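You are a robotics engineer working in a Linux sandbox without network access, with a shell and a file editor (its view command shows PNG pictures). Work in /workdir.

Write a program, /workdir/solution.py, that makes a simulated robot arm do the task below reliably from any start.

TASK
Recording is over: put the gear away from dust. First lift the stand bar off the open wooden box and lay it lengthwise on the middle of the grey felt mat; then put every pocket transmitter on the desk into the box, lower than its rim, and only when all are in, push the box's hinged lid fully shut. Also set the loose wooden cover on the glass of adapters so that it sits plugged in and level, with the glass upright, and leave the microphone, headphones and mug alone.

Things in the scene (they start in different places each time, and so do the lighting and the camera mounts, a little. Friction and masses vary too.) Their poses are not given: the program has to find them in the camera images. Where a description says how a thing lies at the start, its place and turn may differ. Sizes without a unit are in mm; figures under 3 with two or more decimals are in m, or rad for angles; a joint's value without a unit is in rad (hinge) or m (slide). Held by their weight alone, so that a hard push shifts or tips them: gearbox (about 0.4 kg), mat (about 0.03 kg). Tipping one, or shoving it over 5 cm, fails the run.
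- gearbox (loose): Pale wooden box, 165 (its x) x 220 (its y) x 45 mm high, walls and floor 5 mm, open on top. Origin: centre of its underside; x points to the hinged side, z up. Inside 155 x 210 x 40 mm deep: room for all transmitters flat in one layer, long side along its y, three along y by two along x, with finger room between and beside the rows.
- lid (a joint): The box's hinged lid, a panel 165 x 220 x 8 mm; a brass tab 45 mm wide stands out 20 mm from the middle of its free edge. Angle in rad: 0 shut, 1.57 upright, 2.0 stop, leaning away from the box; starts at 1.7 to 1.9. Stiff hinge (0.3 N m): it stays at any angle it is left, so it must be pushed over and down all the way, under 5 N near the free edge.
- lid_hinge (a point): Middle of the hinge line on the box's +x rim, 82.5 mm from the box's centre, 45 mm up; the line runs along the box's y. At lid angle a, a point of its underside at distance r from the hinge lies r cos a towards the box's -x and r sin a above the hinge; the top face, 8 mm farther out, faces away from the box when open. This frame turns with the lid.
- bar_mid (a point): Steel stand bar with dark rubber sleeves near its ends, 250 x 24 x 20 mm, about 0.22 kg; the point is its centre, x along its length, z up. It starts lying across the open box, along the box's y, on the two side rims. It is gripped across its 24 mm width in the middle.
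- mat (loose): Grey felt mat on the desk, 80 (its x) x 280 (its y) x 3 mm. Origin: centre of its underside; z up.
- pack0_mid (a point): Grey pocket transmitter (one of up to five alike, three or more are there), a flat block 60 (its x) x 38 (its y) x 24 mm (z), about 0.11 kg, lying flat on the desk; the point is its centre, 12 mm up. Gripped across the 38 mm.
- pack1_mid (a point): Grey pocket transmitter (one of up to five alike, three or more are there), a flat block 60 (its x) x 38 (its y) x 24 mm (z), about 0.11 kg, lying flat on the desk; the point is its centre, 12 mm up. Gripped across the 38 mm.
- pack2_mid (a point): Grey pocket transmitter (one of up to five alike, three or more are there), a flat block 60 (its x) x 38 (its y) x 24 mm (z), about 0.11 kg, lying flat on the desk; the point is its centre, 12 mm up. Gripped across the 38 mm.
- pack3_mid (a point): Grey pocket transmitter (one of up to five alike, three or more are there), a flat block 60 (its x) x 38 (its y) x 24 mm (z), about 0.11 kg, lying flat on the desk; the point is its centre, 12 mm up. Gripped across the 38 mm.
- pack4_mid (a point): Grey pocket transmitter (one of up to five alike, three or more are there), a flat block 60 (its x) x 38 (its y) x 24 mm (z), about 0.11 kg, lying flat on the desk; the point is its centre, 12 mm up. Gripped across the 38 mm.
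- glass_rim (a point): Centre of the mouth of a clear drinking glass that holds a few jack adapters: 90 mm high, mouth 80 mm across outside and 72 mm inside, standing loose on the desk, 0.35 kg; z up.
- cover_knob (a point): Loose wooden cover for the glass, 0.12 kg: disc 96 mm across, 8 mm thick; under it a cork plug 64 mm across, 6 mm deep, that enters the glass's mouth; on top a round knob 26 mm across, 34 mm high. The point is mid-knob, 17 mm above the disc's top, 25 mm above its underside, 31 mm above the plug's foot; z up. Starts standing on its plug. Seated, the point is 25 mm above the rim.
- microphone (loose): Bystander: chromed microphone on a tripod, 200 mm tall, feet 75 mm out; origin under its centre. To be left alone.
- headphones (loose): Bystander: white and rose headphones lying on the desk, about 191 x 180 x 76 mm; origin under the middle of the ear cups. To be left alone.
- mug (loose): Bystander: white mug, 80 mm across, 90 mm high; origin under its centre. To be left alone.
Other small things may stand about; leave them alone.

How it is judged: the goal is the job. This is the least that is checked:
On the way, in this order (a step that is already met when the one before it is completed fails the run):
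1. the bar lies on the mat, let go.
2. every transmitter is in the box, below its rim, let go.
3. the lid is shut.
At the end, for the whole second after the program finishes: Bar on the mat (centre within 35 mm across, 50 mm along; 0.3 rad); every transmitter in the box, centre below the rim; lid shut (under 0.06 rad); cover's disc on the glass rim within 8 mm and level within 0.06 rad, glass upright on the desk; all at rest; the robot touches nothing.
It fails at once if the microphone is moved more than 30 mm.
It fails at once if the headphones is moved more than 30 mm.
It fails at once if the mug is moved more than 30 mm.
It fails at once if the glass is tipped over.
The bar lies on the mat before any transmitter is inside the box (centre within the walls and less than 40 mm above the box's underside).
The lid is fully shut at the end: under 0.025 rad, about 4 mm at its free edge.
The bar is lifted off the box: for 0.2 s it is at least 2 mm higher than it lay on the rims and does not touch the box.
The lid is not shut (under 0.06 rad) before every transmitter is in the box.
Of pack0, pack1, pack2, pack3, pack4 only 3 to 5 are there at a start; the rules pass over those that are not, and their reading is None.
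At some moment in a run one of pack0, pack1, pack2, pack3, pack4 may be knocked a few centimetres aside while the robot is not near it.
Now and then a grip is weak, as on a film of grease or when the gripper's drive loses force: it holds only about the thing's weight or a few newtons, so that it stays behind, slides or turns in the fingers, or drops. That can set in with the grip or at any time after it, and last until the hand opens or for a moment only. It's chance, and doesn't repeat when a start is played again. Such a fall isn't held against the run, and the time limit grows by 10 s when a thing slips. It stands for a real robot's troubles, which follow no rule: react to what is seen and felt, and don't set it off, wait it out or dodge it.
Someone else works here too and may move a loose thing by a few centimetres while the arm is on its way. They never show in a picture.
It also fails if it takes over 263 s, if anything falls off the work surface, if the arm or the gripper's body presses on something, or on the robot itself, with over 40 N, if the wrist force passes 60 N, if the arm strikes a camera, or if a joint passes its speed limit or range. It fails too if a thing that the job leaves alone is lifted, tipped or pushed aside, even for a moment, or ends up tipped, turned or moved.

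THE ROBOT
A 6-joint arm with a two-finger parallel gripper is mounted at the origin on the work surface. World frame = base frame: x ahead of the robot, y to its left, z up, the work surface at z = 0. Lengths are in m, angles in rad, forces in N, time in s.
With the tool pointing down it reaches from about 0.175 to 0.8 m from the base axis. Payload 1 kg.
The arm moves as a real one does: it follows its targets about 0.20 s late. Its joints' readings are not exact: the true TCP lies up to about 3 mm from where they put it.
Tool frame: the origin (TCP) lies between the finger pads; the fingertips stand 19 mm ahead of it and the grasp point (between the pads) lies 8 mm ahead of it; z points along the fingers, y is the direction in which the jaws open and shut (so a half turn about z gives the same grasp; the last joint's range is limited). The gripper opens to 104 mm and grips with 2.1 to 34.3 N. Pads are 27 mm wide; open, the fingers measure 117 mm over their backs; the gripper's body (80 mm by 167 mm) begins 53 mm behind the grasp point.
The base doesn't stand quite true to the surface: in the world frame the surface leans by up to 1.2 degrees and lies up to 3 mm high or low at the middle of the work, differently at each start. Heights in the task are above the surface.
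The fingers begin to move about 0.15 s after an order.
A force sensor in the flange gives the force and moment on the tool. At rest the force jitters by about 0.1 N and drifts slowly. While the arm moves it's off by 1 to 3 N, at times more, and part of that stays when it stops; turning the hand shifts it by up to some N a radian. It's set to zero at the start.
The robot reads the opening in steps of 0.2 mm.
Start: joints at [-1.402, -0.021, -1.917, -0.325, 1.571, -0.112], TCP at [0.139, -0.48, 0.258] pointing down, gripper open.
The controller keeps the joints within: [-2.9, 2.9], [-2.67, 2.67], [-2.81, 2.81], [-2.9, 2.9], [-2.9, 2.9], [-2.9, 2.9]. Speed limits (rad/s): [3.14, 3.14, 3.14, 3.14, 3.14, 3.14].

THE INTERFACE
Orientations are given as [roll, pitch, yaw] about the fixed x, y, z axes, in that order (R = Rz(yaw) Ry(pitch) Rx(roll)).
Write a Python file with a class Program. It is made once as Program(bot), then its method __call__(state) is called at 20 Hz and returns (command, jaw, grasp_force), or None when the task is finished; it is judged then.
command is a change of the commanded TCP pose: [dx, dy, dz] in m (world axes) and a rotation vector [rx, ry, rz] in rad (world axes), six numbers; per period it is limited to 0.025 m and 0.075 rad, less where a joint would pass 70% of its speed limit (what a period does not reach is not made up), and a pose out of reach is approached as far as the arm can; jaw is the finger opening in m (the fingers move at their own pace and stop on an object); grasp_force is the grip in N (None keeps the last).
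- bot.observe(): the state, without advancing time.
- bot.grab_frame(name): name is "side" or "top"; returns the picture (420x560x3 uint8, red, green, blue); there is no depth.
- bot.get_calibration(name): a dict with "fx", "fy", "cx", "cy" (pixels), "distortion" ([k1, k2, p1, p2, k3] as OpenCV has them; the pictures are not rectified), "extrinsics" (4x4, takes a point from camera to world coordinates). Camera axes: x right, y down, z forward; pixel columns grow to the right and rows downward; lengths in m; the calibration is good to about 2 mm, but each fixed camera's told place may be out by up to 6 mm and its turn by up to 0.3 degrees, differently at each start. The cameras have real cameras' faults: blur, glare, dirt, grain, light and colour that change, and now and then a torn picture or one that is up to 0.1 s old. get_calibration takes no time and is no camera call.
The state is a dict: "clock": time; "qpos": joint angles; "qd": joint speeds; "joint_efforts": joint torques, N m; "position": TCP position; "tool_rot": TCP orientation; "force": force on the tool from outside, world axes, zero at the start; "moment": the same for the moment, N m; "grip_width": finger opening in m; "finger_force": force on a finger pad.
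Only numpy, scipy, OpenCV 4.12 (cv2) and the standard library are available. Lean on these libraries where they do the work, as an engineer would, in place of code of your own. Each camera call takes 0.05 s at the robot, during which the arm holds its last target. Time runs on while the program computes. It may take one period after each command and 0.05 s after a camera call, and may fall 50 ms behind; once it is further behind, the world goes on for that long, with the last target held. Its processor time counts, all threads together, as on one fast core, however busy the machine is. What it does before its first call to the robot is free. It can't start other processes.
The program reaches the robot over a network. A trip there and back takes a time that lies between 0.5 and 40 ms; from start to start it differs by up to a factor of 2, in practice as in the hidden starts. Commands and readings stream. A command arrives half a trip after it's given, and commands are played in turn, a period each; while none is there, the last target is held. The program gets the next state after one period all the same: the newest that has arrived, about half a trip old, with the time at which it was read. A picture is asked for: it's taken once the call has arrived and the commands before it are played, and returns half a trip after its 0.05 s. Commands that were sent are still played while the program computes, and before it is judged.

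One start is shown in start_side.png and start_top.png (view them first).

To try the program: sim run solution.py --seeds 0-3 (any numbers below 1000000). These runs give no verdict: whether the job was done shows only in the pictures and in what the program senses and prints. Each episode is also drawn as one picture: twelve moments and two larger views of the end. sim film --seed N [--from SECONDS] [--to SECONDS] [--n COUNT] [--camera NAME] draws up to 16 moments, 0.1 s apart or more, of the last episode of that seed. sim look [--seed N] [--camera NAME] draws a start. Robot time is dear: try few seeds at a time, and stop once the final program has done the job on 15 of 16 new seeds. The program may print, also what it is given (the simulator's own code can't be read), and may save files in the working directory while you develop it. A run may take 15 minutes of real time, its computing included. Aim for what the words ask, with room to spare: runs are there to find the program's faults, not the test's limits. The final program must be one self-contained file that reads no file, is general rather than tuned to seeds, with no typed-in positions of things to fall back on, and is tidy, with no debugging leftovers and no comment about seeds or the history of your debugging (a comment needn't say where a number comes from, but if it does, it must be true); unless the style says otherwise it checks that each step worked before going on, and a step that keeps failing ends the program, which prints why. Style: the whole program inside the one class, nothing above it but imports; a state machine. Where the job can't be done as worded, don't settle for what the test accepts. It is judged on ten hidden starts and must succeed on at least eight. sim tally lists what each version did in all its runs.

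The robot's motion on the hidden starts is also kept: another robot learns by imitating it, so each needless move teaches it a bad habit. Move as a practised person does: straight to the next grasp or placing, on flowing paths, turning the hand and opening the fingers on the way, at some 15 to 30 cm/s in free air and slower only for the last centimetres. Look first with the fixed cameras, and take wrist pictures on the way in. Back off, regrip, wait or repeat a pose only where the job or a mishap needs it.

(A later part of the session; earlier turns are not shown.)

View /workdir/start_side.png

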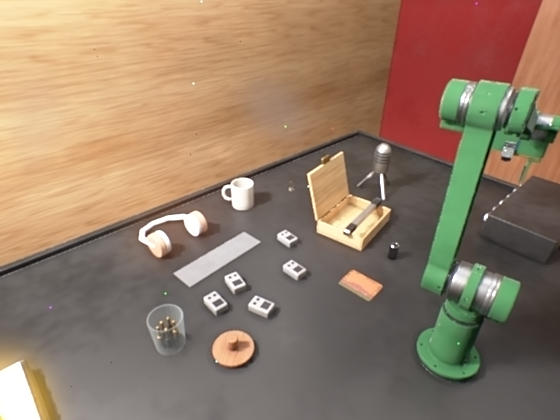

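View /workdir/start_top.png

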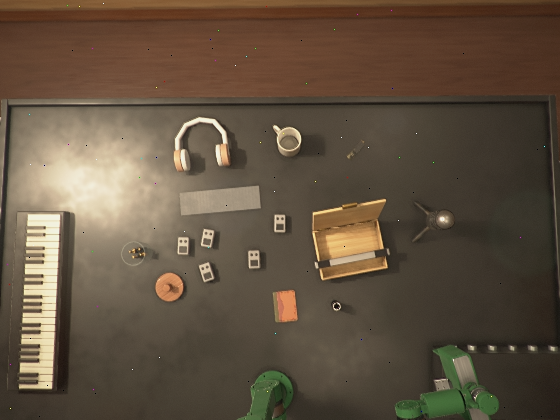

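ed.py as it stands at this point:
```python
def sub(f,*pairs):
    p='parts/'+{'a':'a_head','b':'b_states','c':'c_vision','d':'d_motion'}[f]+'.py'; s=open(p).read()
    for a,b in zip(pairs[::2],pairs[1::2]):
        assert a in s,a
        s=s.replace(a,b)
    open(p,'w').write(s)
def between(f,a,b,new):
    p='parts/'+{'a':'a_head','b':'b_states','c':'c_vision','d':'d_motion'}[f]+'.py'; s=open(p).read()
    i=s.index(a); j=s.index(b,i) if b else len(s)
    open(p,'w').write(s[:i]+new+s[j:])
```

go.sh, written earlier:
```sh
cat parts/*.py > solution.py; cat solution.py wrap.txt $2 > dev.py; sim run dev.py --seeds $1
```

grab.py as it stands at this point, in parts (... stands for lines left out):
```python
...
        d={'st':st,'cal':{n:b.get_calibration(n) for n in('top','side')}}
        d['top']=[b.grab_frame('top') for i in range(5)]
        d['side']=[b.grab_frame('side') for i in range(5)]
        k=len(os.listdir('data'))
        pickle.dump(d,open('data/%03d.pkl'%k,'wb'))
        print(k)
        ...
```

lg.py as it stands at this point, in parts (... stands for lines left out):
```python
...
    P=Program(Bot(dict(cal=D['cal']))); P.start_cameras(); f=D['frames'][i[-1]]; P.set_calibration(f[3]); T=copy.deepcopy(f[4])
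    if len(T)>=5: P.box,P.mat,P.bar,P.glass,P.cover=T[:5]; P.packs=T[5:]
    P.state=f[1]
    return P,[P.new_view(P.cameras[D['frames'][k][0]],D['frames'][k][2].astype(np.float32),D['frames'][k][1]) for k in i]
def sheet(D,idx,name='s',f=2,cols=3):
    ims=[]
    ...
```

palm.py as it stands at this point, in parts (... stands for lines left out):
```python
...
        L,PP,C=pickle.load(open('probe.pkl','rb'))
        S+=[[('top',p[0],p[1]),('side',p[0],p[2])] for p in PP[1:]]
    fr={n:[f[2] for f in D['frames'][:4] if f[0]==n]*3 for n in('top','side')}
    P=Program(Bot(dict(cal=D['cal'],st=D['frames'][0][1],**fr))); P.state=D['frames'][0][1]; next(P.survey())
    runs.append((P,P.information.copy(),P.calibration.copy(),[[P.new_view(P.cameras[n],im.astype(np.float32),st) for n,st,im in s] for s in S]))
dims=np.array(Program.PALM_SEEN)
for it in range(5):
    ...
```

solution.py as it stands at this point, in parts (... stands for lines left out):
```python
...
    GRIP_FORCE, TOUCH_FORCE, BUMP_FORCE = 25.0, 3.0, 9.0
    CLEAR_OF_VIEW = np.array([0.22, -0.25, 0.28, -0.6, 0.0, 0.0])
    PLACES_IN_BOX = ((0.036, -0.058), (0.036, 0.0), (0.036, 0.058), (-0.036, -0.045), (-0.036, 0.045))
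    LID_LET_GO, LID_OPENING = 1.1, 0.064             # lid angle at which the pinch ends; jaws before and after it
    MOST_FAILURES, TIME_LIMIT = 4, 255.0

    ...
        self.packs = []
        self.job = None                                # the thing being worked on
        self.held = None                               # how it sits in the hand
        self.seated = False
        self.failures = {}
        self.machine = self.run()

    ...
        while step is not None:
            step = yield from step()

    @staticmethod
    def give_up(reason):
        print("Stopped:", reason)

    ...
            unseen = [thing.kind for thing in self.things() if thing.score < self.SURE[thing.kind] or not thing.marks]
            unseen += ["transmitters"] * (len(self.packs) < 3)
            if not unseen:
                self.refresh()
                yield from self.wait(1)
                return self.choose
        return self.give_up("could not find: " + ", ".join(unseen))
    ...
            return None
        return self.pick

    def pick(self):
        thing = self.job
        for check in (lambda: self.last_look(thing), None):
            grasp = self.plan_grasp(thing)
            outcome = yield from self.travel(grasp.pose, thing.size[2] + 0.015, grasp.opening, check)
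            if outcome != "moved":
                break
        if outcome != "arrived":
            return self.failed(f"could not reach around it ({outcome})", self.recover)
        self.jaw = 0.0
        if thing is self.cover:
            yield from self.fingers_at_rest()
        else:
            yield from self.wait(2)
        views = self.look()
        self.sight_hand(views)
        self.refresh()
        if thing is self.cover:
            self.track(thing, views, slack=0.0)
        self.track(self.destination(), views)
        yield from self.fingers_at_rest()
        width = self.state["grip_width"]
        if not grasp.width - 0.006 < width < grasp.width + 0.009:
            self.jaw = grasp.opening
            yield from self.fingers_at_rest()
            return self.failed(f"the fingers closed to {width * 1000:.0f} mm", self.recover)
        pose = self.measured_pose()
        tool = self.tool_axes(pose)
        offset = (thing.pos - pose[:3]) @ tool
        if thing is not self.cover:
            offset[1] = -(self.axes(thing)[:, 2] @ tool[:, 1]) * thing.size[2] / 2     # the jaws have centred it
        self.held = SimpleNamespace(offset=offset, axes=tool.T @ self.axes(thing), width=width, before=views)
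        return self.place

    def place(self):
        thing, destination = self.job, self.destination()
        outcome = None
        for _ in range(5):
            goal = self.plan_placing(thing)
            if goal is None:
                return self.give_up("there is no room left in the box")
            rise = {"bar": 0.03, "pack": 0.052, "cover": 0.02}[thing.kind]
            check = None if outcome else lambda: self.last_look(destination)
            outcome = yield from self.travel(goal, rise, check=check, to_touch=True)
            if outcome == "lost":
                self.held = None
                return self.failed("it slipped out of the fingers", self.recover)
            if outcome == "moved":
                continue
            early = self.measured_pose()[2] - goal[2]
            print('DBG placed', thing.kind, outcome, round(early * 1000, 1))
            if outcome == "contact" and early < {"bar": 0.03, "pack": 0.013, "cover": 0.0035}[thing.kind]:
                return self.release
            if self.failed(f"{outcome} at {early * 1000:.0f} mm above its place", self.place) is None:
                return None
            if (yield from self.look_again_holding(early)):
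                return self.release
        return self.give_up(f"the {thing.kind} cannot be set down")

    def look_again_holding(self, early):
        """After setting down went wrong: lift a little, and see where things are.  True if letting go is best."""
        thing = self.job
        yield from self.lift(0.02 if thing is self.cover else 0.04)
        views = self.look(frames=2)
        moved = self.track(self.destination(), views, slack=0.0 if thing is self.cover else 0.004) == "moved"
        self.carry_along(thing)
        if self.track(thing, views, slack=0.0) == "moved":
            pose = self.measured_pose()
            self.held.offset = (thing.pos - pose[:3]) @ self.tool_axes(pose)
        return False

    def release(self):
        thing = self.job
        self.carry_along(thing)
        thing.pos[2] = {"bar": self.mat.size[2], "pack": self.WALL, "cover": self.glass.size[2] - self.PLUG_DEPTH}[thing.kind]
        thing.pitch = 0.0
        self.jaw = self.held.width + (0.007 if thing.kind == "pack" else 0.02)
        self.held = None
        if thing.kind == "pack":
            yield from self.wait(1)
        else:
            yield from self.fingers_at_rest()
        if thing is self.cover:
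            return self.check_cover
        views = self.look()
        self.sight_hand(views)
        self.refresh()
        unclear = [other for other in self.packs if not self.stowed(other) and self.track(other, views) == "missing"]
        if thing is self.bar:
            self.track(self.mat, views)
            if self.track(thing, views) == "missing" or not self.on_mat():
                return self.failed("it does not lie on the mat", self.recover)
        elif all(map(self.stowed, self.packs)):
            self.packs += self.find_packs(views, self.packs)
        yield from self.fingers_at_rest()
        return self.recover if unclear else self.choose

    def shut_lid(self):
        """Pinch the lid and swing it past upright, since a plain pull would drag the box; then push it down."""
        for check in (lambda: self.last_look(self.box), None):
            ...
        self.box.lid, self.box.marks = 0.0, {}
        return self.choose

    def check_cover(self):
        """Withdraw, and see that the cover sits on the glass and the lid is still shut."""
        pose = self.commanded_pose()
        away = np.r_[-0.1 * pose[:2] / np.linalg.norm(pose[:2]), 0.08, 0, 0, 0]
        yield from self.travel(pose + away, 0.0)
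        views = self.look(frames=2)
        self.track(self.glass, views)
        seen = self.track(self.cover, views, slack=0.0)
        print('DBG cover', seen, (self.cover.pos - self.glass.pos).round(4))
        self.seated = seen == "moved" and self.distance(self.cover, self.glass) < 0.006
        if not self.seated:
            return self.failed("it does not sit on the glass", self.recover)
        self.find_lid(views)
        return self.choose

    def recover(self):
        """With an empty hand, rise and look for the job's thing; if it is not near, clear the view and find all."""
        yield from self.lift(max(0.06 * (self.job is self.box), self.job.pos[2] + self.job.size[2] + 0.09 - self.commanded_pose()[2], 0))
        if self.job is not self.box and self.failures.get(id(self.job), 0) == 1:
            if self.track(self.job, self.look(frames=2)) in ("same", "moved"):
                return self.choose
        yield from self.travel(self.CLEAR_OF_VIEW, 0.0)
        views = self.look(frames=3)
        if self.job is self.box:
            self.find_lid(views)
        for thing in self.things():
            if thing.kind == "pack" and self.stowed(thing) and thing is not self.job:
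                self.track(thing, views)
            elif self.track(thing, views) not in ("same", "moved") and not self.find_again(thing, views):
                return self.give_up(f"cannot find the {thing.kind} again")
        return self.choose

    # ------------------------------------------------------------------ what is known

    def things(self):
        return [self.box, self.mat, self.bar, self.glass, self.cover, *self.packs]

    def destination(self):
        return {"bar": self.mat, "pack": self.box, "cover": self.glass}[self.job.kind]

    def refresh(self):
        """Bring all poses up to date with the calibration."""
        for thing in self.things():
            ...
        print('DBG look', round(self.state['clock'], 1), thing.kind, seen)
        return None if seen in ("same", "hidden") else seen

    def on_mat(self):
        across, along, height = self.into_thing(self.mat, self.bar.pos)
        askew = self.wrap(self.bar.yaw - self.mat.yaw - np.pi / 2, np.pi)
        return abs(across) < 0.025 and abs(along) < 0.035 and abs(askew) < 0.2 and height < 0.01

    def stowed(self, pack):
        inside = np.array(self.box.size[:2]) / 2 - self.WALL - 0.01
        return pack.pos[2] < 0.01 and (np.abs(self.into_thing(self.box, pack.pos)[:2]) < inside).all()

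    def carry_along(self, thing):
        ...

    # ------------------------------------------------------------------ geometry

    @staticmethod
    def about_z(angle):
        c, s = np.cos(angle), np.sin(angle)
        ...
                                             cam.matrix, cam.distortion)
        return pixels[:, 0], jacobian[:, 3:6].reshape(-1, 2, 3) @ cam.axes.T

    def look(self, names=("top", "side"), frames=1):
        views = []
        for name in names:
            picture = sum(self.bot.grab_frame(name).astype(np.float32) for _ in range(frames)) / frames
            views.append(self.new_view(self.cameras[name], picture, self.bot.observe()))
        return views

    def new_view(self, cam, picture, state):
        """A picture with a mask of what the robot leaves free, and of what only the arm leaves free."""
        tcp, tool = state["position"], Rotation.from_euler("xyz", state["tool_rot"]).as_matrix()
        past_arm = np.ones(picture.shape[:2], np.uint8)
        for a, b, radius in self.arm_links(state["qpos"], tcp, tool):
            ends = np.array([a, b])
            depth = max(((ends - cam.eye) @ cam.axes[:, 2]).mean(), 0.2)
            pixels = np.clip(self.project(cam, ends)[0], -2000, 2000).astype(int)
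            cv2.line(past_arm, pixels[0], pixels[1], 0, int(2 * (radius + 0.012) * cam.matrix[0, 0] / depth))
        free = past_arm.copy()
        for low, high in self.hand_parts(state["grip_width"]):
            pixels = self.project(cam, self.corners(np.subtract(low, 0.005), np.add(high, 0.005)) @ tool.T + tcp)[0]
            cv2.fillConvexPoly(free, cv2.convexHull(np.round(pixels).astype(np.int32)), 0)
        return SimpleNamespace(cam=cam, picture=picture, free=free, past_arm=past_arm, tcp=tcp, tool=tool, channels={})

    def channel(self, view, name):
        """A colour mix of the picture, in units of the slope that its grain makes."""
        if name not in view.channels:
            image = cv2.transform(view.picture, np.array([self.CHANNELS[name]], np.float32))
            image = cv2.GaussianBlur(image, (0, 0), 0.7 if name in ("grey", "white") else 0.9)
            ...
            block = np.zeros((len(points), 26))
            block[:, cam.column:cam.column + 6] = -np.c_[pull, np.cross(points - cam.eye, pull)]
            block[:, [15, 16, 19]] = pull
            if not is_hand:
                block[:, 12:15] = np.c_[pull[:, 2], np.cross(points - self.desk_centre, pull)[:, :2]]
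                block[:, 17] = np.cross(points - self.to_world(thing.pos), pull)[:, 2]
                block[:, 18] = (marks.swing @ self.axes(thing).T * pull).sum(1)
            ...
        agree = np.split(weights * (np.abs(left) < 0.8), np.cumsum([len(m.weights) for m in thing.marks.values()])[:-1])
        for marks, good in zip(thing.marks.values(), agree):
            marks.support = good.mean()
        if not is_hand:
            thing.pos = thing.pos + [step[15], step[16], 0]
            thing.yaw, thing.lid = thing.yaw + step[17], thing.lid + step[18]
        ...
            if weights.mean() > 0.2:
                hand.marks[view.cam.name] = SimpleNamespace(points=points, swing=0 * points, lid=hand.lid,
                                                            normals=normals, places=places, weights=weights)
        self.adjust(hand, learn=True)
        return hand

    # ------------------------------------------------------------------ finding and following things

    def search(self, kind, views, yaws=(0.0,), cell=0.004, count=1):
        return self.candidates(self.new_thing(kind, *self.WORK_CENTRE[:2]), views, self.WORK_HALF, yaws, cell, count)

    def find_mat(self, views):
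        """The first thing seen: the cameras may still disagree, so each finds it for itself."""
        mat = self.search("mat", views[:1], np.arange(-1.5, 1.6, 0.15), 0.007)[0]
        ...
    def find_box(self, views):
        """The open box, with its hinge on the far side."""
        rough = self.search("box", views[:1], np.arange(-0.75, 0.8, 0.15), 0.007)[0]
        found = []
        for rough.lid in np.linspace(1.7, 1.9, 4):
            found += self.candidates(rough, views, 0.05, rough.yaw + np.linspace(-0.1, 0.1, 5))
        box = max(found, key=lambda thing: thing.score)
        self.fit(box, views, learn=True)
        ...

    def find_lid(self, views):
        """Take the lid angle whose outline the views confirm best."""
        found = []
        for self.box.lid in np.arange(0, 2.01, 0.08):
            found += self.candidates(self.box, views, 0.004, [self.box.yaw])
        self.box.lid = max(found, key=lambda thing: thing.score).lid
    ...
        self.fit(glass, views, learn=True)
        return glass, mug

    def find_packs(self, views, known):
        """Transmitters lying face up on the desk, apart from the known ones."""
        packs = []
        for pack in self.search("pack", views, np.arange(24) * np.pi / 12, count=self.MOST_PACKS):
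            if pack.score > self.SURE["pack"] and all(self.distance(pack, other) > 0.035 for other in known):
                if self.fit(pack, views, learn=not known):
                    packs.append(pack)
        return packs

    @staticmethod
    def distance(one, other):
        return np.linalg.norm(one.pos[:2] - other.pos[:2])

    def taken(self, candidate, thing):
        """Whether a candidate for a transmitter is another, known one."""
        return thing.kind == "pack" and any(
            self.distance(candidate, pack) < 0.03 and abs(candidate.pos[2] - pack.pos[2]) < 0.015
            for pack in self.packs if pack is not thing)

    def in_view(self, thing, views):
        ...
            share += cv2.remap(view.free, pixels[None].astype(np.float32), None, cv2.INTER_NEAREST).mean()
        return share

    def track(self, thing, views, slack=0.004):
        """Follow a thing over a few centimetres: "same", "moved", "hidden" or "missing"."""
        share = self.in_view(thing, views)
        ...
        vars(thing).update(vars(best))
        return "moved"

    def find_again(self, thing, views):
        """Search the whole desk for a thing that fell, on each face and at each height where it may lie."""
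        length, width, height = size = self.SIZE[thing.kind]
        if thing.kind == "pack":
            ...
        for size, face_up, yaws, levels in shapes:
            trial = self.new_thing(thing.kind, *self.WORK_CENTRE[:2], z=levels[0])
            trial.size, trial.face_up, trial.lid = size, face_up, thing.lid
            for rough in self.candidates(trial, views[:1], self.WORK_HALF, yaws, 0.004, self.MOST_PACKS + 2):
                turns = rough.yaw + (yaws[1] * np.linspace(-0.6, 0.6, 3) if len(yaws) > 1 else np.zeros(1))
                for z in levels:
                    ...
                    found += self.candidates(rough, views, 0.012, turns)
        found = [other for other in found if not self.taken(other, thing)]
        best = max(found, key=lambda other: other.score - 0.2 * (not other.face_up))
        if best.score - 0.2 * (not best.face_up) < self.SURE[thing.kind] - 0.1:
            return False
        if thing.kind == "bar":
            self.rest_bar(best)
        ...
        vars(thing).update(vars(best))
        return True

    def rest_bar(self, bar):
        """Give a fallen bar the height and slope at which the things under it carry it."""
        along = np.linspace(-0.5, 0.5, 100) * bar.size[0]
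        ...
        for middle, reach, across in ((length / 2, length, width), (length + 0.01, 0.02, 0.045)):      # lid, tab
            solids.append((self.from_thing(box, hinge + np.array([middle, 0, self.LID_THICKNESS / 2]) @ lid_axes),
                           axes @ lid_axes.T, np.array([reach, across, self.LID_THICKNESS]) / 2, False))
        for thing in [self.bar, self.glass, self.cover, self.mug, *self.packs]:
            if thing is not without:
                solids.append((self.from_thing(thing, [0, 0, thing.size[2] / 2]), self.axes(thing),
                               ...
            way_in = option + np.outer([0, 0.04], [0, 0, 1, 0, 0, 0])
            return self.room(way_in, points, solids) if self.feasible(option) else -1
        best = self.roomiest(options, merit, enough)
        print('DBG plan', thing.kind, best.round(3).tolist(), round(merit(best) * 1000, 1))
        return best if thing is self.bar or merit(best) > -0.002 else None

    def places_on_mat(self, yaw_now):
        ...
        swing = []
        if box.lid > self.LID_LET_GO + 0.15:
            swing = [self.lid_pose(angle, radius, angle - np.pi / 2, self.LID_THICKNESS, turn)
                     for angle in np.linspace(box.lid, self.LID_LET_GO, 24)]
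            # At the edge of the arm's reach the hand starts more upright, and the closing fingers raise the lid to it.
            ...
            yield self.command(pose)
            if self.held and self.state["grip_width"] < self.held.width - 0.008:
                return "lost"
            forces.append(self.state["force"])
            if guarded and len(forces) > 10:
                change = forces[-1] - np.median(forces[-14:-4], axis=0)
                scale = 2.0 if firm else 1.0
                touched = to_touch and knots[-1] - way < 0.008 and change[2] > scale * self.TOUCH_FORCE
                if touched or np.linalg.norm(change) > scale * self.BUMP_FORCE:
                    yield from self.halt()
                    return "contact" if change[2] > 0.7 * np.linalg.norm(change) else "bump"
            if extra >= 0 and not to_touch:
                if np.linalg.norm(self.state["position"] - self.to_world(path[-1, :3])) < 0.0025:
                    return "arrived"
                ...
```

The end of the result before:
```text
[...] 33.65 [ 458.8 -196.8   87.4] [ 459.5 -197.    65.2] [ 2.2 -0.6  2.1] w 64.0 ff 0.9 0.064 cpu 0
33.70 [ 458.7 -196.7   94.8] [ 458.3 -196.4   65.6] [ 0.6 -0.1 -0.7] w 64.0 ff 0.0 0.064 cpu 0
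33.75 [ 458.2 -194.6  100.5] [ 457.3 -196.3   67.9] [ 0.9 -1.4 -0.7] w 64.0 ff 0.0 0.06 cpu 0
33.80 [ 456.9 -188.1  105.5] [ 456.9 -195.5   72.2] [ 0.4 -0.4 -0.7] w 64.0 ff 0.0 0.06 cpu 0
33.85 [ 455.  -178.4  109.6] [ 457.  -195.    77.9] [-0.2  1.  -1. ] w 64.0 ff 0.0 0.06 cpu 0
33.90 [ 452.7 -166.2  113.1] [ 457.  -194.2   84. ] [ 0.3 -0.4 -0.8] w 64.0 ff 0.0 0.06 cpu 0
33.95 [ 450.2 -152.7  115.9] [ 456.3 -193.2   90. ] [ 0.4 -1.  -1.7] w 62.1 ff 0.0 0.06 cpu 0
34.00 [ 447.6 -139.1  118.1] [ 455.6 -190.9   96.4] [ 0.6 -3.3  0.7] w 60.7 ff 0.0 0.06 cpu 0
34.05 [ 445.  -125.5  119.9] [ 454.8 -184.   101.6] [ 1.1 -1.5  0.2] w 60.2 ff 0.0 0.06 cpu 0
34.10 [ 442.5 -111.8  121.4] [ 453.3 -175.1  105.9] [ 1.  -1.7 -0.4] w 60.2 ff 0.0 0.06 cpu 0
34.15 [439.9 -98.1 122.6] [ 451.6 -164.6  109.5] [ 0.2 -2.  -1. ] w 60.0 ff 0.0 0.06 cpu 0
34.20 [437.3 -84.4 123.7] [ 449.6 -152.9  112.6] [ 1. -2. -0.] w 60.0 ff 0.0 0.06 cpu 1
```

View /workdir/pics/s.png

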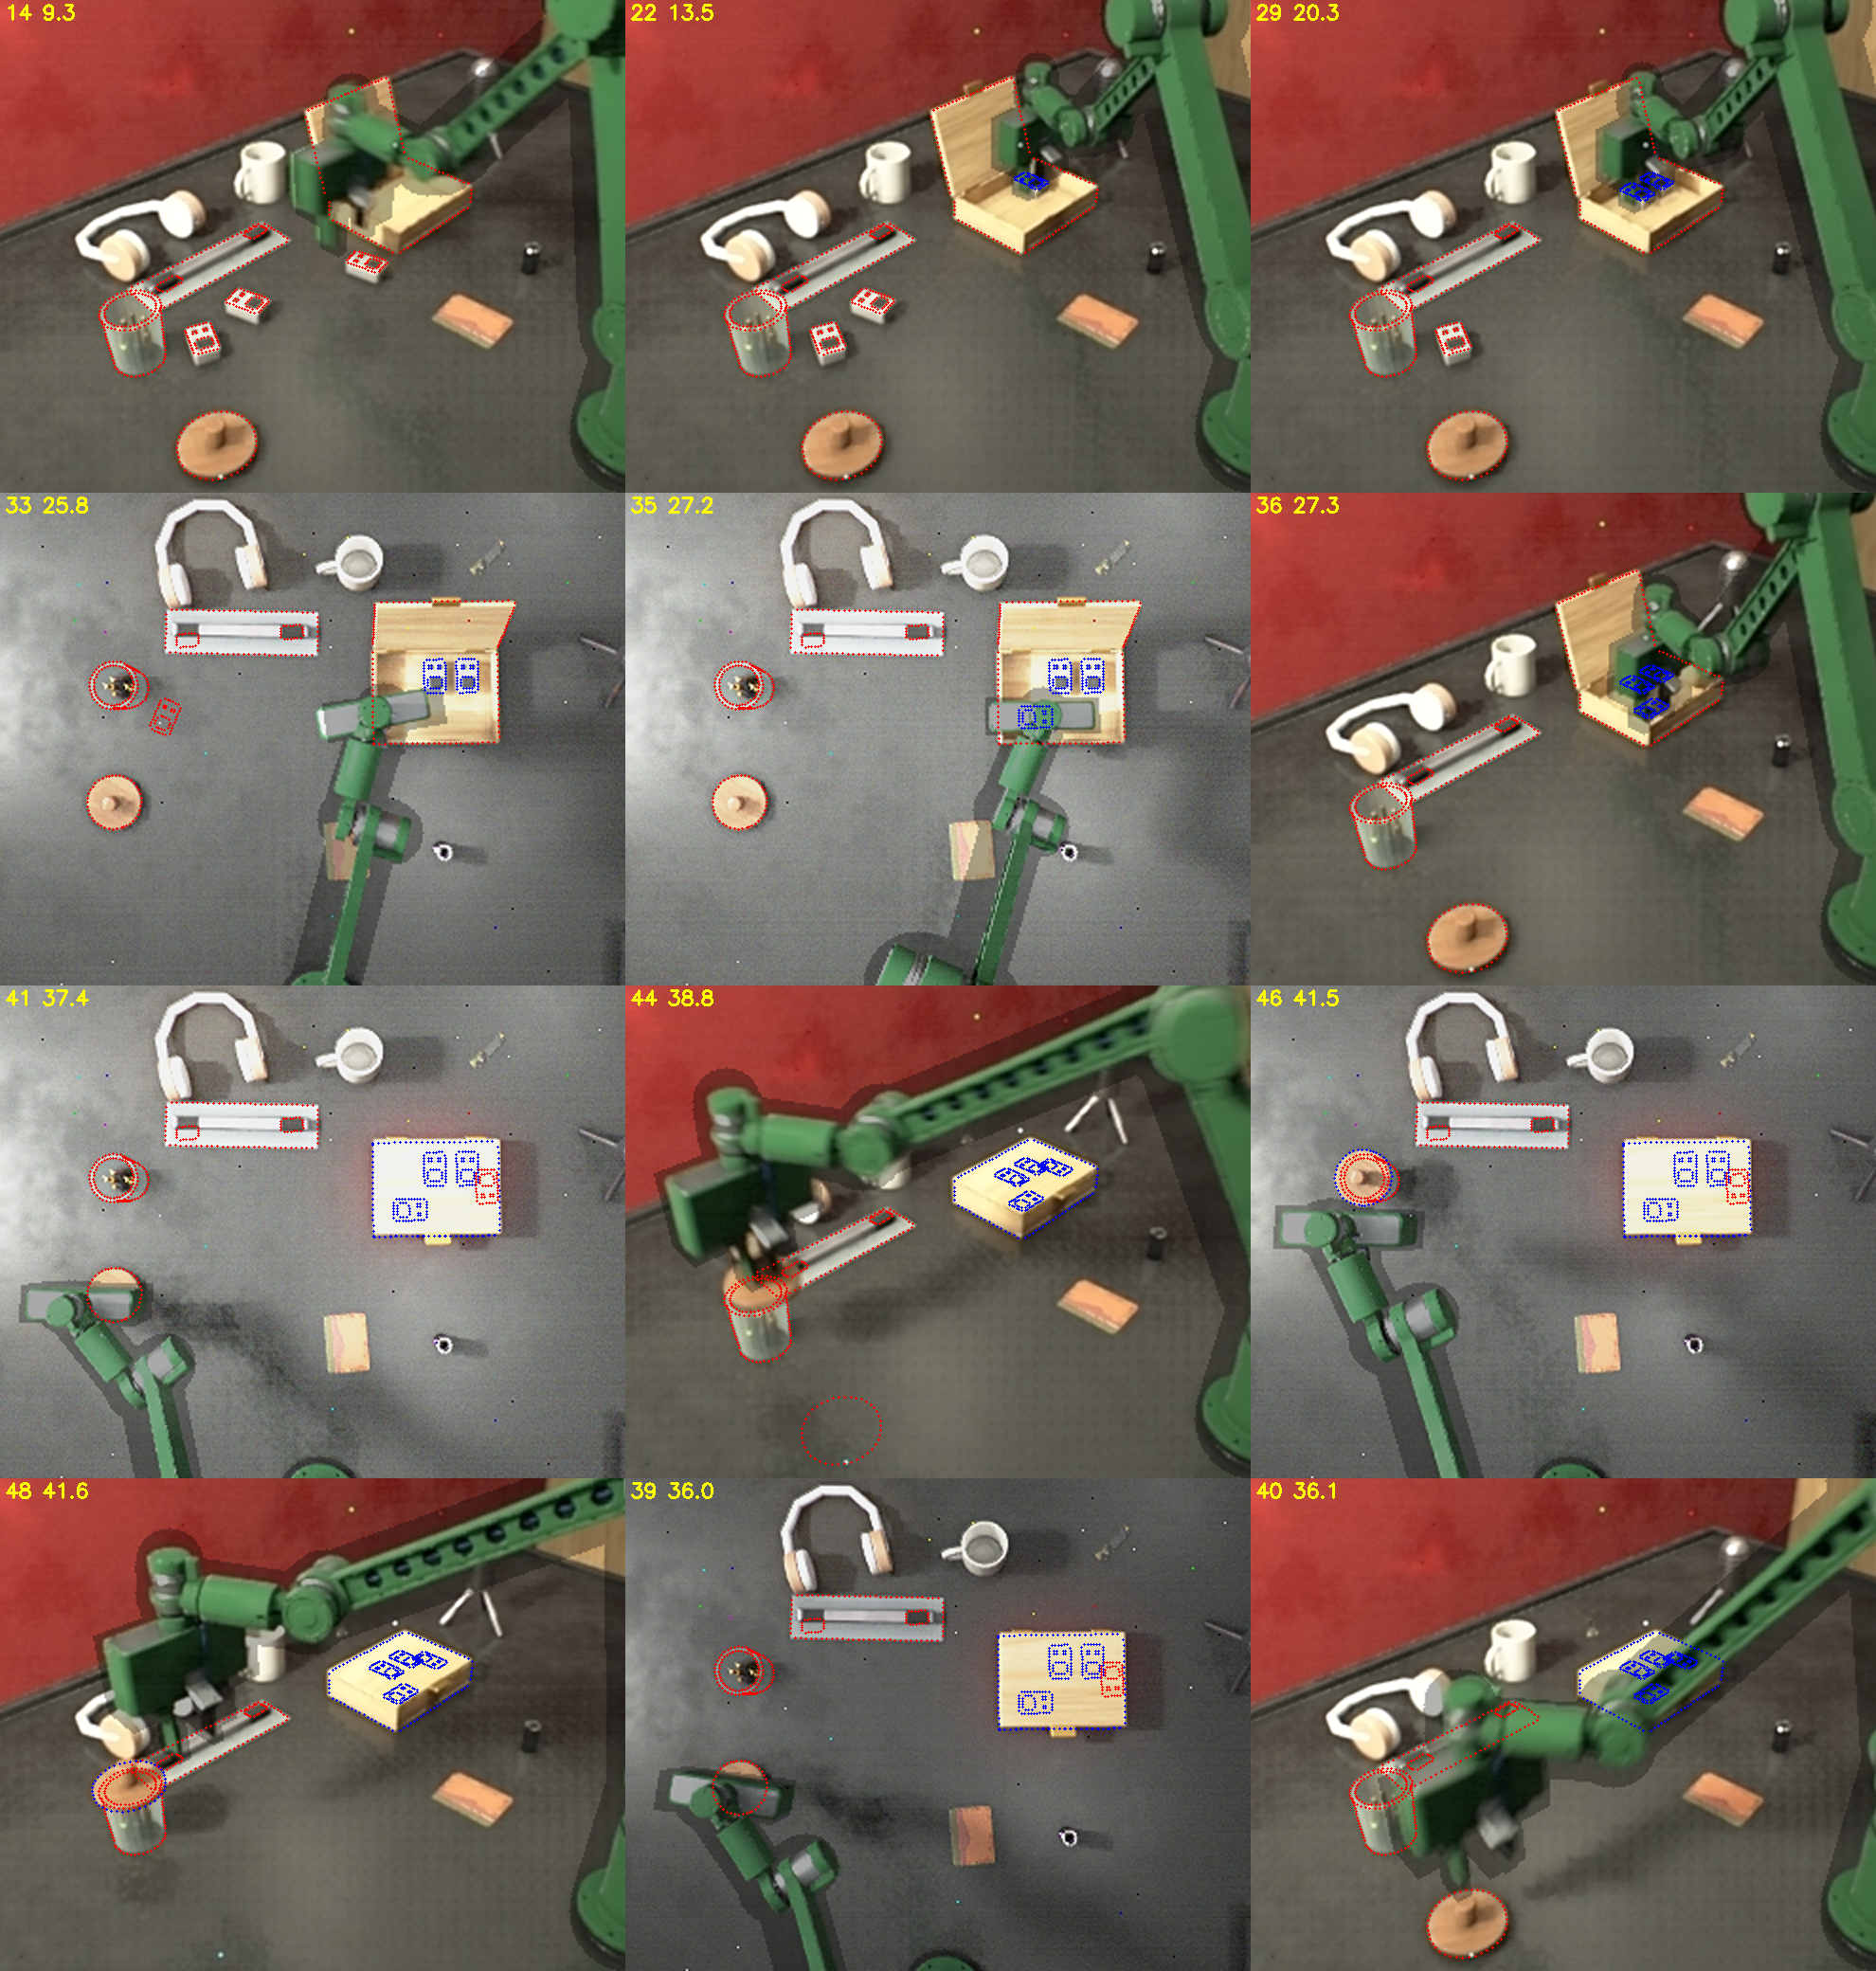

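```bash
cd /workdir; python3 - <<'E'
from ed import *
between('c','    def look(self','    def channel(','''    def look(self, names=("top", "side"), frames=1):
        views = []
        for name in names:
            picture = sum(self.bot.grab_frame(name).astype(np.float32) for _ in range(frames)) / frames
            views.append(self.new_view(self.cameras[name], picture, [self.state, self.bot.observe()]))
        return views

    def new_view(self, cam, picture, states):
        """A picture with masks of what the robot leaves free, and the arm alone, in all of the states."""
        past_arm, past_hand = np.ones((2, *picture.shape[:2]), np.uint8)
        for state in states:
            tcp, tool = state["position"], Rotation.from_euler("xyz", state["tool_rot"]).as_matrix()
            for a, b, radius in self.arm_links(state["qpos"], tcp, tool):
                ends = np.array([a, b])
                depth = max(((ends - cam.eye) @ cam.axes[:, 2]).mean(), 0.2)
                pixels = np.clip(self.project(cam, ends)[0], -2000, 2000).astype(int)
                cv2.line(past_arm, pixels[0], pixels[1], 0, int(2 * (radius + 0.012) * cam.matrix[0, 0] / depth))
            for low, high in self.hand_parts(state["grip_width"]):
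                corners = self.corners(np.subtract(low, 0.004), np.add(high, 0.004))
                pixels = self.project(cam, corners @ tool.T + tcp)[0]
                cv2.fillConvexPoly(past_hand, cv2.convexHull(np.round(pixels).astype(np.int32)), 0)
        return SimpleNamespace(cam=cam, picture=picture, free=past_arm & past_hand, past_arm=past_arm,
                               tcp=tcp, tool=tool, channels={})

''')
between('c','    def find_packs(','    @staticmethod\n    def distance','''    def find_packs(self, views, known):
        """Transmitters lying face up on the open desk, apart from the known ones."""
        packs = []
        for pack in self.search("pack", views, np.arange(24) * np.pi / 12, count=self.MOST_PACKS + 1):
            new = all(self.distance(pack, other) > 0.035 for other in known) and not self.over(pack, self.box, -0.015)
            score = pack.score
            if new and 0.4 < score < 0.6:                       # glare or dirt may hide it from one camera
                score = max(self.candidates(pack, [view], 0.004, pack.yaw + np.linspace(-0.12, 0.12, 3))[0].score
                            for view in views) - 0.18
            if new and score > 0.6 and self.fit(pack, views, learn=not known):
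                packs.append(pack)
        return packs

    def over(self, thing, base, inset):
        """Whether the thing's centre is at least `inset` inside the base's outline."""
        return (np.abs(self.into_thing(base, thing.pos)[:2]) < np.array(base.size[:2]) / 2 - inset).all()

''')
between('c','    def track(self','    def find_again(','''    def locate(self, thing, views, refit=False):
        """Look for a thing within a few centimetres of its place: "same", "moved", "hidden" or "missing", and where."""
        share = self.in_view(thing, views)
        if share < 0.5:
            return "hidden", None
        step, few, many = self.TURNS.get(thing.kind, (0, 0, 0))
        in_place = self.candidates(thing, views, 0.003, [thing.yaw])[0].score
        for half, count in ((0.04, few), (0.07, many)):
            found = self.candidates(thing, views, half, thing.yaw + step * np.arange(-count, count + 1), count=3)
            best = max(found, key=lambda other: other.score * (not self.taken(other, thing)))
            if not refit and in_place > max(self.SURE[thing.kind], best.score - 0.06):
                return "same", None
            if best.score > self.SURE[thing.kind] and not self.taken(best, thing) and self.fit(best, views):
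                return "moved", best
        return "missing" if share > 0.8 else "hidden", None

    def track(self, thing, views, refit=False):
        """Locate a thing, and move it and what lies on or in it to where it is seen."""
        seen, found = self.locate(thing, views, refit)
        if found:
            riders = [other for other in [self.bar, *self.packs] if thing.kind in ("box", "mat")
                      and other.pos[2] > 0.002 and self.over(other, thing, 0) and not (self.held and other is self.job)]
            for rider in riders:
                rider.pos = self.from_thing(found, self.into_thing(thing, rider.pos))
                rider.yaw, rider.marks = rider.yaw + found.yaw - thing.yaw, {}
            vars(thing).update(vars(found))
        return seen

''')
sub('c','''    def find_again(self, thing, views):
        """Search the whole desk for a thing that fell, on each face and at each height where it may lie."""''','''    def find_again(self, thing, views, near=None):
        """Search near a place, or the whole desk, for a thing that fell: on each face and at each likely height."""''',
'''        found = []
        for size, face_up, yaws, levels in shapes:
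            trial = self.new_thing(thing.kind, *self.WORK_CENTRE[:2], z=levels[0])''','''        centre, half, count = (self.WORK_CENTRE, self.WORK_HALF, self.MOST_PACKS + 2) if near is None else (near, 0.13, 4)
        found = []
        for (size, face_up, yaws, levels), view in itertools.product(shapes, views):
            trial = self.new_thing(thing.kind, *centre[:2], z=levels[0])''',
'self.candidates(trial, views[:1], self.WORK_HALF, yaws, 0.004, self.MOST_PACKS + 2)','self.candidates(trial, [view], half, yaws, 0.004, count)',
'''        if best.score - 0.2 * (not best.face_up) < self.SURE[thing.kind] - 0.1:
            return False''','''        print('DBG again', best.score, best.face_up, best.size, best.pos.round(3), round(best.yaw, 2))
        if best.score - 0.2 * (not best.face_up) < self.SURE[thing.kind] + (-0.1 if near is None else 0.05):
            return False''')
between('b','    def pick(self','    def shut_lid(','''    def pick(self):
        thing = self.job
        for check in (lambda: self.last_look(thing), None):
            grasp = self.plan_grasp(thing)
            outcome = yield from self.travel(grasp.pose, thing.size[2] + 0.015, grasp.opening, check)
            if outcome != "moved":
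                break
        if outcome != "arrived":
            return self.failed(f"could not reach around it ({outcome})", self.recover)
        self.jaw = 0.0
        yield from self.fingers_at_rest() if thing is self.cover else self.wait(2)
        views = self.look()
        self.sight_hand(views)
        if thing is self.cover:
            self.track(thing, views, refit=True)
        self.track_all(views, but=thing)
        yield from self.fingers_at_rest()
        width = self.state["grip_width"]
        if not grasp.width - 0.006 < width < grasp.width + 0.009:
            self.jaw = grasp.opening
            yield from self.fingers_at_rest()
            return self.failed(f"the fingers closed to {width * 1000:.0f} mm", self.recover)
        pose = self.measured_pose()
        tool = self.tool_axes(pose)
        offset, axes = (thing.pos - pose[:3]) @ tool, tool.T @ self.axes(thing)
        if thing is not self.cover:
            offset[1] = -axes[1, 2] * thing.size[2] / 2                  # the jaws have centred it
        self.held = SimpleNamespace(offset=offset, axes=axes, width=width)
        return self.place

    def place(self):
        thing, destination = self.job, self.destination()
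        rise, leeway = self.SETTING_DOWN[thing.kind]
        for check in (lambda: self.last_look(destination), None):
            goal = self.plan_placing(thing)
            if goal is None:
                return self.give_up("there is no room left in the box")
            outcome = yield from self.travel(goal, rise, check=check, to_touch=True)
            if outcome != "moved":
                break
        if outcome == "lost":
            self.held = None
            return self.failed("it slipped out of the fingers", self.recover)
        early = self.measured_pose()[2] - goal[2]
        print('DBG placed', thing.kind, outcome, round(early * 1000, 1), self.push.round(2))
        if outcome == "contact" and early < leeway:
            return self.release
        self.blocked = outcome == "contact"
        return self.failed(f"setting down ended {early * 1000:.0f} mm high ({outcome})", self.reconsider)

    def reconsider(self):
        """After setting down went wrong: lift a little, and see how the thing is held and what is in its way."""
        thing = self.job
        obstacle = copy.copy(thing)
        self.carry_along(obstacle)
        yield from self.lift(0.025 if thing is self.cover else 0.06)
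        views = self.look(frames=2)
        changed = self.track_all(views, but=thing)
        self.carry_along(thing)
        expected = thing.pos
        if self.find_in_hand(thing, views):
            pose = self.measured_pose()
            self.held.offset = (thing.pos - pose[:3]) @ self.tool_axes(pose)
            changed |= np.linalg.norm(thing.pos - expected) > 0.003
        print('DBG reconsider', changed, (thing.pos - expected).round(4))
        if self.blocked and not changed:
            if thing is self.cover:
                # The plug's edge met the rim; the moment tells on which side.
                side = np.array([-self.push[4], self.push[3], 0.0])
                self.glass.pos, self.glass.marks = self.glass.pos - 0.004 * side / np.linalg.norm(side), {}
            elif thing.kind == "pack":
                obstacle.pos[2] = self.WALL
                self.unseen_obstacles.append(obstacle)
        return self.place

    def release(self):
        thing = self.job
        self.carry_along(thing)
        thing.pos[2] = {"bar": self.mat.size[2], "pack": self.WALL, "cover": self.glass.size[2] - self.PLUG_DEPTH}[thing.kind]
        thing.pitch = 0.0
        self.jaw = self.held.width + (0.007 if thing.kind == "pack" else 0.02)
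        self.held = None
        yield from self.wait(1) if thing.kind == "pack" else self.fingers_at_rest()
        if thing is self.cover:
            return self.check_cover
        views = self.look()
        self.sight_hand(views)
        self.track_all(views, but=thing)
        if thing is self.bar and (self.track(thing, views) == "missing" or not self.on_mat()):
            return self.failed("it does not lie on the mat", self.recover)
        if all(map(self.stowed, self.packs)):
            self.packs += self.find_packs(views, self.packs)
        yield from self.fingers_at_rest()
        return self.choose

''')
between('b','    def check_cover(','    # ------------------------------------------------------------------ what is known','''    def check_cover(self):
        """Withdraw, and see that the cover sits on the glass and the lid is still shut."""
        pose = self.commanded_pose()
        away = np.r_[-0.1 * pose[:2] / np.linalg.norm(pose[:2]), 0.08, 0, 0, 0]
        yield from self.travel(pose + away, 0.0)
        views = self.look(frames=2)
        seen = self.track(self.cover, views, refit=True)
        print('DBG cover', seen, (self.cover.pos - self.glass.pos).round(4))
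        self.seated = seen == "moved" and self.distance(self.cover, self.glass) < 0.007
        if not self.seated:
            return self.failed("it does not sit on the glass", self.recover)
        self.job = self.box
        if self.track(self.box, views) == "missing":
            return self.failed("the lid does not look shut", self.recover)
        return self.choose

    def recover(self):
        """With an empty hand, rise and look for the job's thing; if it is not near, clear the view and find all."""
        thing, pose = self.job, self.commanded_pose()
        yield from self.lift(max(0.06 * (thing is self.box), thing.pos[2] + thing.size[2] + 0.09 - pose[2], 0))
        if thing is not self.box and self.failures[id(thing)] == 1:
            views = self.look(frames=2)
            if self.track(thing, views) == "same" or self.find_again(thing, views, near=pose):
                self.track_all(views, but=thing)
                return self.choose
        yield from self.travel(self.CLEAR_OF_VIEW, 0.0)
        views = self.look(frames=3)
        if thing is self.box:
            self.find_lid(views)
        for other in self.things():
            seen = self.track(other, views)
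            if other is thing and other.kind in ("bar", "pack", "cover") and seen != "same":
                seen = "missing"                                  # it may have landed at another height
            if seen in ("missing", "hidden") and (other is thing or not self.covered(other)):
                if not self.find_again(other, views):
                    return self.give_up(f"cannot find the {other.kind} again")
        return self.choose

''')
between('b','    def refresh(','    def on_mat(','''    def covered(self, thing):
        """Whether it may be hard to see because it is already put away."""
        return self.stowed(thing) if thing.kind == "pack" else thing is self.glass and self.over(self.cover, thing, 0)

    def track_all(self, views, but=None):
        """Follow all things that are not shut in; True if one has moved."""
        things = [thing for thing in self.things() if thing is not but and (thing.kind != "pack" or self.box.lid > 1)]
        seen = [self.track(thing, views) for thing in things]
        if set(seen) - {"same", "hidden"}:
            print('DBG all', round(self.state['clock'], 1), [(t.kind, s, t.pos.round(3).tolist()) for t, s in zip(things, seen) if s not in ("same", "hidden")])
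        return "moved" in seen

    def last_look(self, thing):
        """One picture on the way in, and more if it does not show the thing in its place.  None if all is well."""
        if self.locate(thing, self.look(("side",)))[0] == "same":
            return None
        views = self.look()
        seen = self.track(thing, views)
        print('DBG look', round(self.state['clock'], 1), thing.kind, seen)
        if seen == "moved":
            self.track_all(views, but=self.job if self.held else thing)
        return seen if seen == "moved" or (seen == "missing" and not self.held) else None

''')
sub('b','''        inside = np.array(self.box.size[:2]) / 2 - self.WALL - 0.01
        return pack.pos[2] < 0.01 and (np.abs(self.into_thing(self.box, pack.pos)[:2]) < inside).all()''','''        return pack.pos[2] < 0.01 and self.over(pack, self.box, self.WALL + 0.01)''',
'                self.refresh()\n','                self.refresh_poses()\n',
'''        self.seated = False
        self.failures''','''        self.push = np.zeros(6)                        # force and moment of the last contact
        self.blocked = self.seated = False
        self.unseen_obstacles = []                     # felt in the box
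        self.failures''')
sub('c','''        self.adjust(hand, learn=True)
        return hand
''','''        self.adjust(hand, learn=True)
        self.refresh_poses()
        return hand

    def refresh_poses(self):
        """Bring all things up to date with the calibration."""
        for thing in self.things():
            self.adjust(thing)
''','''    def rest_bar(''','''    def find_in_hand(self, thing, views):
        """See where a held cover is, allowing for its knob to have slid down in the fingers."""
        if thing is not self.cover:
            return False
        found = []
        for drop in np.arange(0, 0.025, 0.002):
            trial = copy.copy(thing)
            trial.pos = thing.pos - [0, 0, drop]
            trial = self.candidates(trial, views, 0.012, [thing.yaw])[0]
            if self.fit(trial, views) and len(trial.marks) == len(views):
                found.append(trial)
        if found:
            vars(thing).update(vars(min(found, key=lambda trial: trial.misfit)))
        return bool(found)

    def rest_bar(''',
'''        if not is_hand:
            thing.pos =''','''        thing.misfit = (weights * np.minimum(left, 1, where=left > 0, out=np.minimum(-left, 1)) ** 2).sum() + step @ prior @ step
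        if not is_hand:
            thing.pos =''')
sub('c','(weights * np.minimum(left, 1, where=left > 0, out=np.minimum(-left, 1)) ** 2).sum()','weights @ np.minimum(left ** 2, 1)')
sub('a','    LID_LET_GO,','    SETTING_DOWN = {"bar": (0.03, 0.03), "pack": (0.052, 0.019), "cover": (0.02, 0.003)}   # straight descent, leeway\n    LID_LET_GO,')
sub('d','''            forces.append(self.state["force"])''','''            forces.append(np.r_[self.state["force"], self.state["moment"]])''',
'''                change = forces[-1] - np.median(forces[-14:-4], axis=0)
''','''                usual = np.median(forces[-14:-4], axis=0)
                change = (forces[-1] - usual)[:3]
''','''                    yield from self.halt()
''','''                    yield from self.halt()
                    self.push = np.r_[self.state["force"], self.state["moment"]] - usual
''',"self.mug, *self.packs]:","self.mug, *self.packs, *self.unseen_obstacles]:",
"        print('DBG plan', thing.kind, best.round(3).tolist(), round(merit(best) * 1000, 1))\n","        if merit(best) < enough: print('DBG plan', thing.kind, best.round(3).tolist(), round(merit(best) * 1000, 1))\n")
E
sed -i "s/astype(np.float32),D\['frames'\]\[k\]\[1\])/astype(np.float32),[D['frames'][k][1]])/" lg.py; sed -i 's/im.astype(np.float32),st)/im.astype(np.float32),[st])/; s/next(P.survey())/next(P.survey()); P.refresh_poses=lambda:0/' palm.py
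python3 - <<'E'
s=open('grab.py').read()
s=s.replace("k=len(os.listdir('data'))","k=int(abs(d['cal']['top']['extrinsics'][0,3])*1e8)%100000+1000")
open('grab.py','w').write(s)
E
time sh go.sh 5-8
```

```text
seed 5: ran (22.31 s, 2.32 s of it while the program computed)
  peaks (forces smoothed over 0.04 s; joint_speed as a share of its limit): {'wrist_N': 1.2, 'joint_speed': 0.58}
  printed:
    DBG look 2.6 bar missing
    2.6 s, bar: could not reach around it (missing)
    DBG again 0.5114397406578064 True (0.25, 0.024, 0.02) [ 0.519 -0.075  0.003] 1.92
    DBG look 5.1 bar missing
    5.1 s, bar: could not reach around it (missing)
    DBG again 0.5694125890731812 True (0.25, 0.024, 0.02) [ 0.452 -0.167  0.   ] 1.41
    DBG look 11.1 bar missing
    11.1 s, bar: could not reach around it (missing)
    DBG look 15.9 bar missing
    15.9 s, bar: could not reach around it (missing)
    DBG look 20.7 bar missing
    20.7 s, bar: could not reach around it (missing)
    Stopped: the work on the bar keeps failing
    log 4547
seed 6: ran (56.03 s, 1.65 s of it while the program computed)
  peaks (forces smoothed over 0.04 s; joint_speed as a share of its limit): {'wrist_N': 9.8, 'joint_speed': 0.64}; upsets: ['pack0 knocked at 19.1 s']
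  printed:
    DBG look 2.6 bar same
    DBG look 5.9 mat same
    DBG placed bar contact -0.6 [-1.69 -0.4   4.51  0.    0.08  0.01]
    DBG placed pack contact -2.4 [-0.9   0.81  5.49  0.26  0.38  0.02]
    DBG placed pack contact -1.5 [-1.87  1.2   6.42  0.3   0.47  0.01]
    DBG all 19.3 [('pack', 'missing', [0.586, 0.089, 0.0])]
    DBG look 21.3 pack moved
    DBG placed pack contact -0.9 [-1.98  0.41  7.31  0.11  0.5  -0.01]
    DBG placed pack contact -1.4 [-1.9   1.94  7.45  0.39  0.51 -0.01]
    DBG placed pack contact -2.0 [-1.69  0.78  8.49  0.33  0.57 -0.  ]
    DBG pinch 0.007821
    DBG lid contact -0.3
    DBG all 50.4 [('box', 'moved', [0.544, -0.282, 0.0])]
    DBG placed cover contact -0.8 [-1.62 -0.44  4.86 -0.13  0.3  -0.03]
    DBG cover moved [0.0002 0.0006 0.084 ]
    Done after 54.3 s with 5 transmitters in the box.
    log 8949
seed 7: ran (46.11 s, 1.14 s of it while the program computed)
  peaks (forces smoothed over 0.04 s; joint_speed as a share of its limit): {'wrist_N': 9.77, 'joint_speed': 0.67}; upsets: ['pack1 knocked at 32.0 s']
  printed:
    DBG placed bar contact 0.9 [-0.95 -0.21  5.11 -0.04  0.07 -0.01]
    DBG all 9.5 [('bar', 'moved', [0.672, 0.114, 0.003]), ('pack', 'moved', [0.427, -0.062, 0.0])]
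    DBG placed pack contact -1.7 [-1.52  0.5   5.01  0.21  0.3   0.01]
    DBG placed pack contact -1.1 [-1.2   0.64  4.96  0.18  0.27  0.01]
    DBG placed pack contact -1.5 [-1.82  0.26  5.11  0.17  0.39  0.01]
    DBG placed pack contact -2.4 [-1.4   0.41  5.45  0.22  0.35  0.01]
    DBG pinch 0.007821
    DBG lid contact -1.3
    DBG all 40.5 [('box', 'moved', [0.614, -0.195, 0.0])]
    DBG placed cover contact 0.6 [-0.91 -1.15  5.53 -0.09  0.23  0.02]
    DBG cover moved [0.0038 0.0002 0.084 ]
    Done after 44.5 s with 4 transmitters in the box.
    log 8862
seed 8: ran (43.04 s, 1.07 s of it while the program computed)
  peaks (forces smoothed over 0.04 s; joint_speed as a share of its limit): {'wrist_N': 10.05, 'joint_speed': 0.48}; upsets: ['mat was moved 16 mm at 5.6 s', 'pack4 knocked at 15.1 s']
  printed:
    DBG look 2.2 bar same
    DBG look 5.9 mat moved
    DBG placed bar contact 0.5 [-2.28 -0.88  6.59 -0.03  0.15  0.  ]
    DBG placed pack contact -0.7 [-1.86  1.47  8.76  0.42  0.49  0.01]
    DBG all 16.7 [('pack', 'moved', [0.473, -0.269, 0.005])]
    DBG placed pack contact -0.9 [-1.44  1.42  7.31  0.38  0.44 -0.  ]
    DBG placed pack contact -1.1 [-1.29  1.07  6.89  0.38  0.38 -0.  ]
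    DBG pinch 0.007821
    DBG lid contact -2.1
    DBG placed cover contact 0.1 [-1.33 -0.5   5.09 -0.21  0.32 -0.01]
    DBG cover moved [0.0005 0.     0.084 ]
    Done after 41.5 s with 3 transmitters in the box.
    log 6101
seed 5 drawn, picture: /workdir/pics/film_33_5.png
seed 6 drawn, picture: /workdir/pics/film_33_6.png
seed 7 drawn, picture: /workdir/pics/film_33_7.png
seed 8 drawn, picture: /workdir/pics/film_33_8.png
4 run

real	2m19.476s
user	0m0.037s
sys	0m0.030s
```

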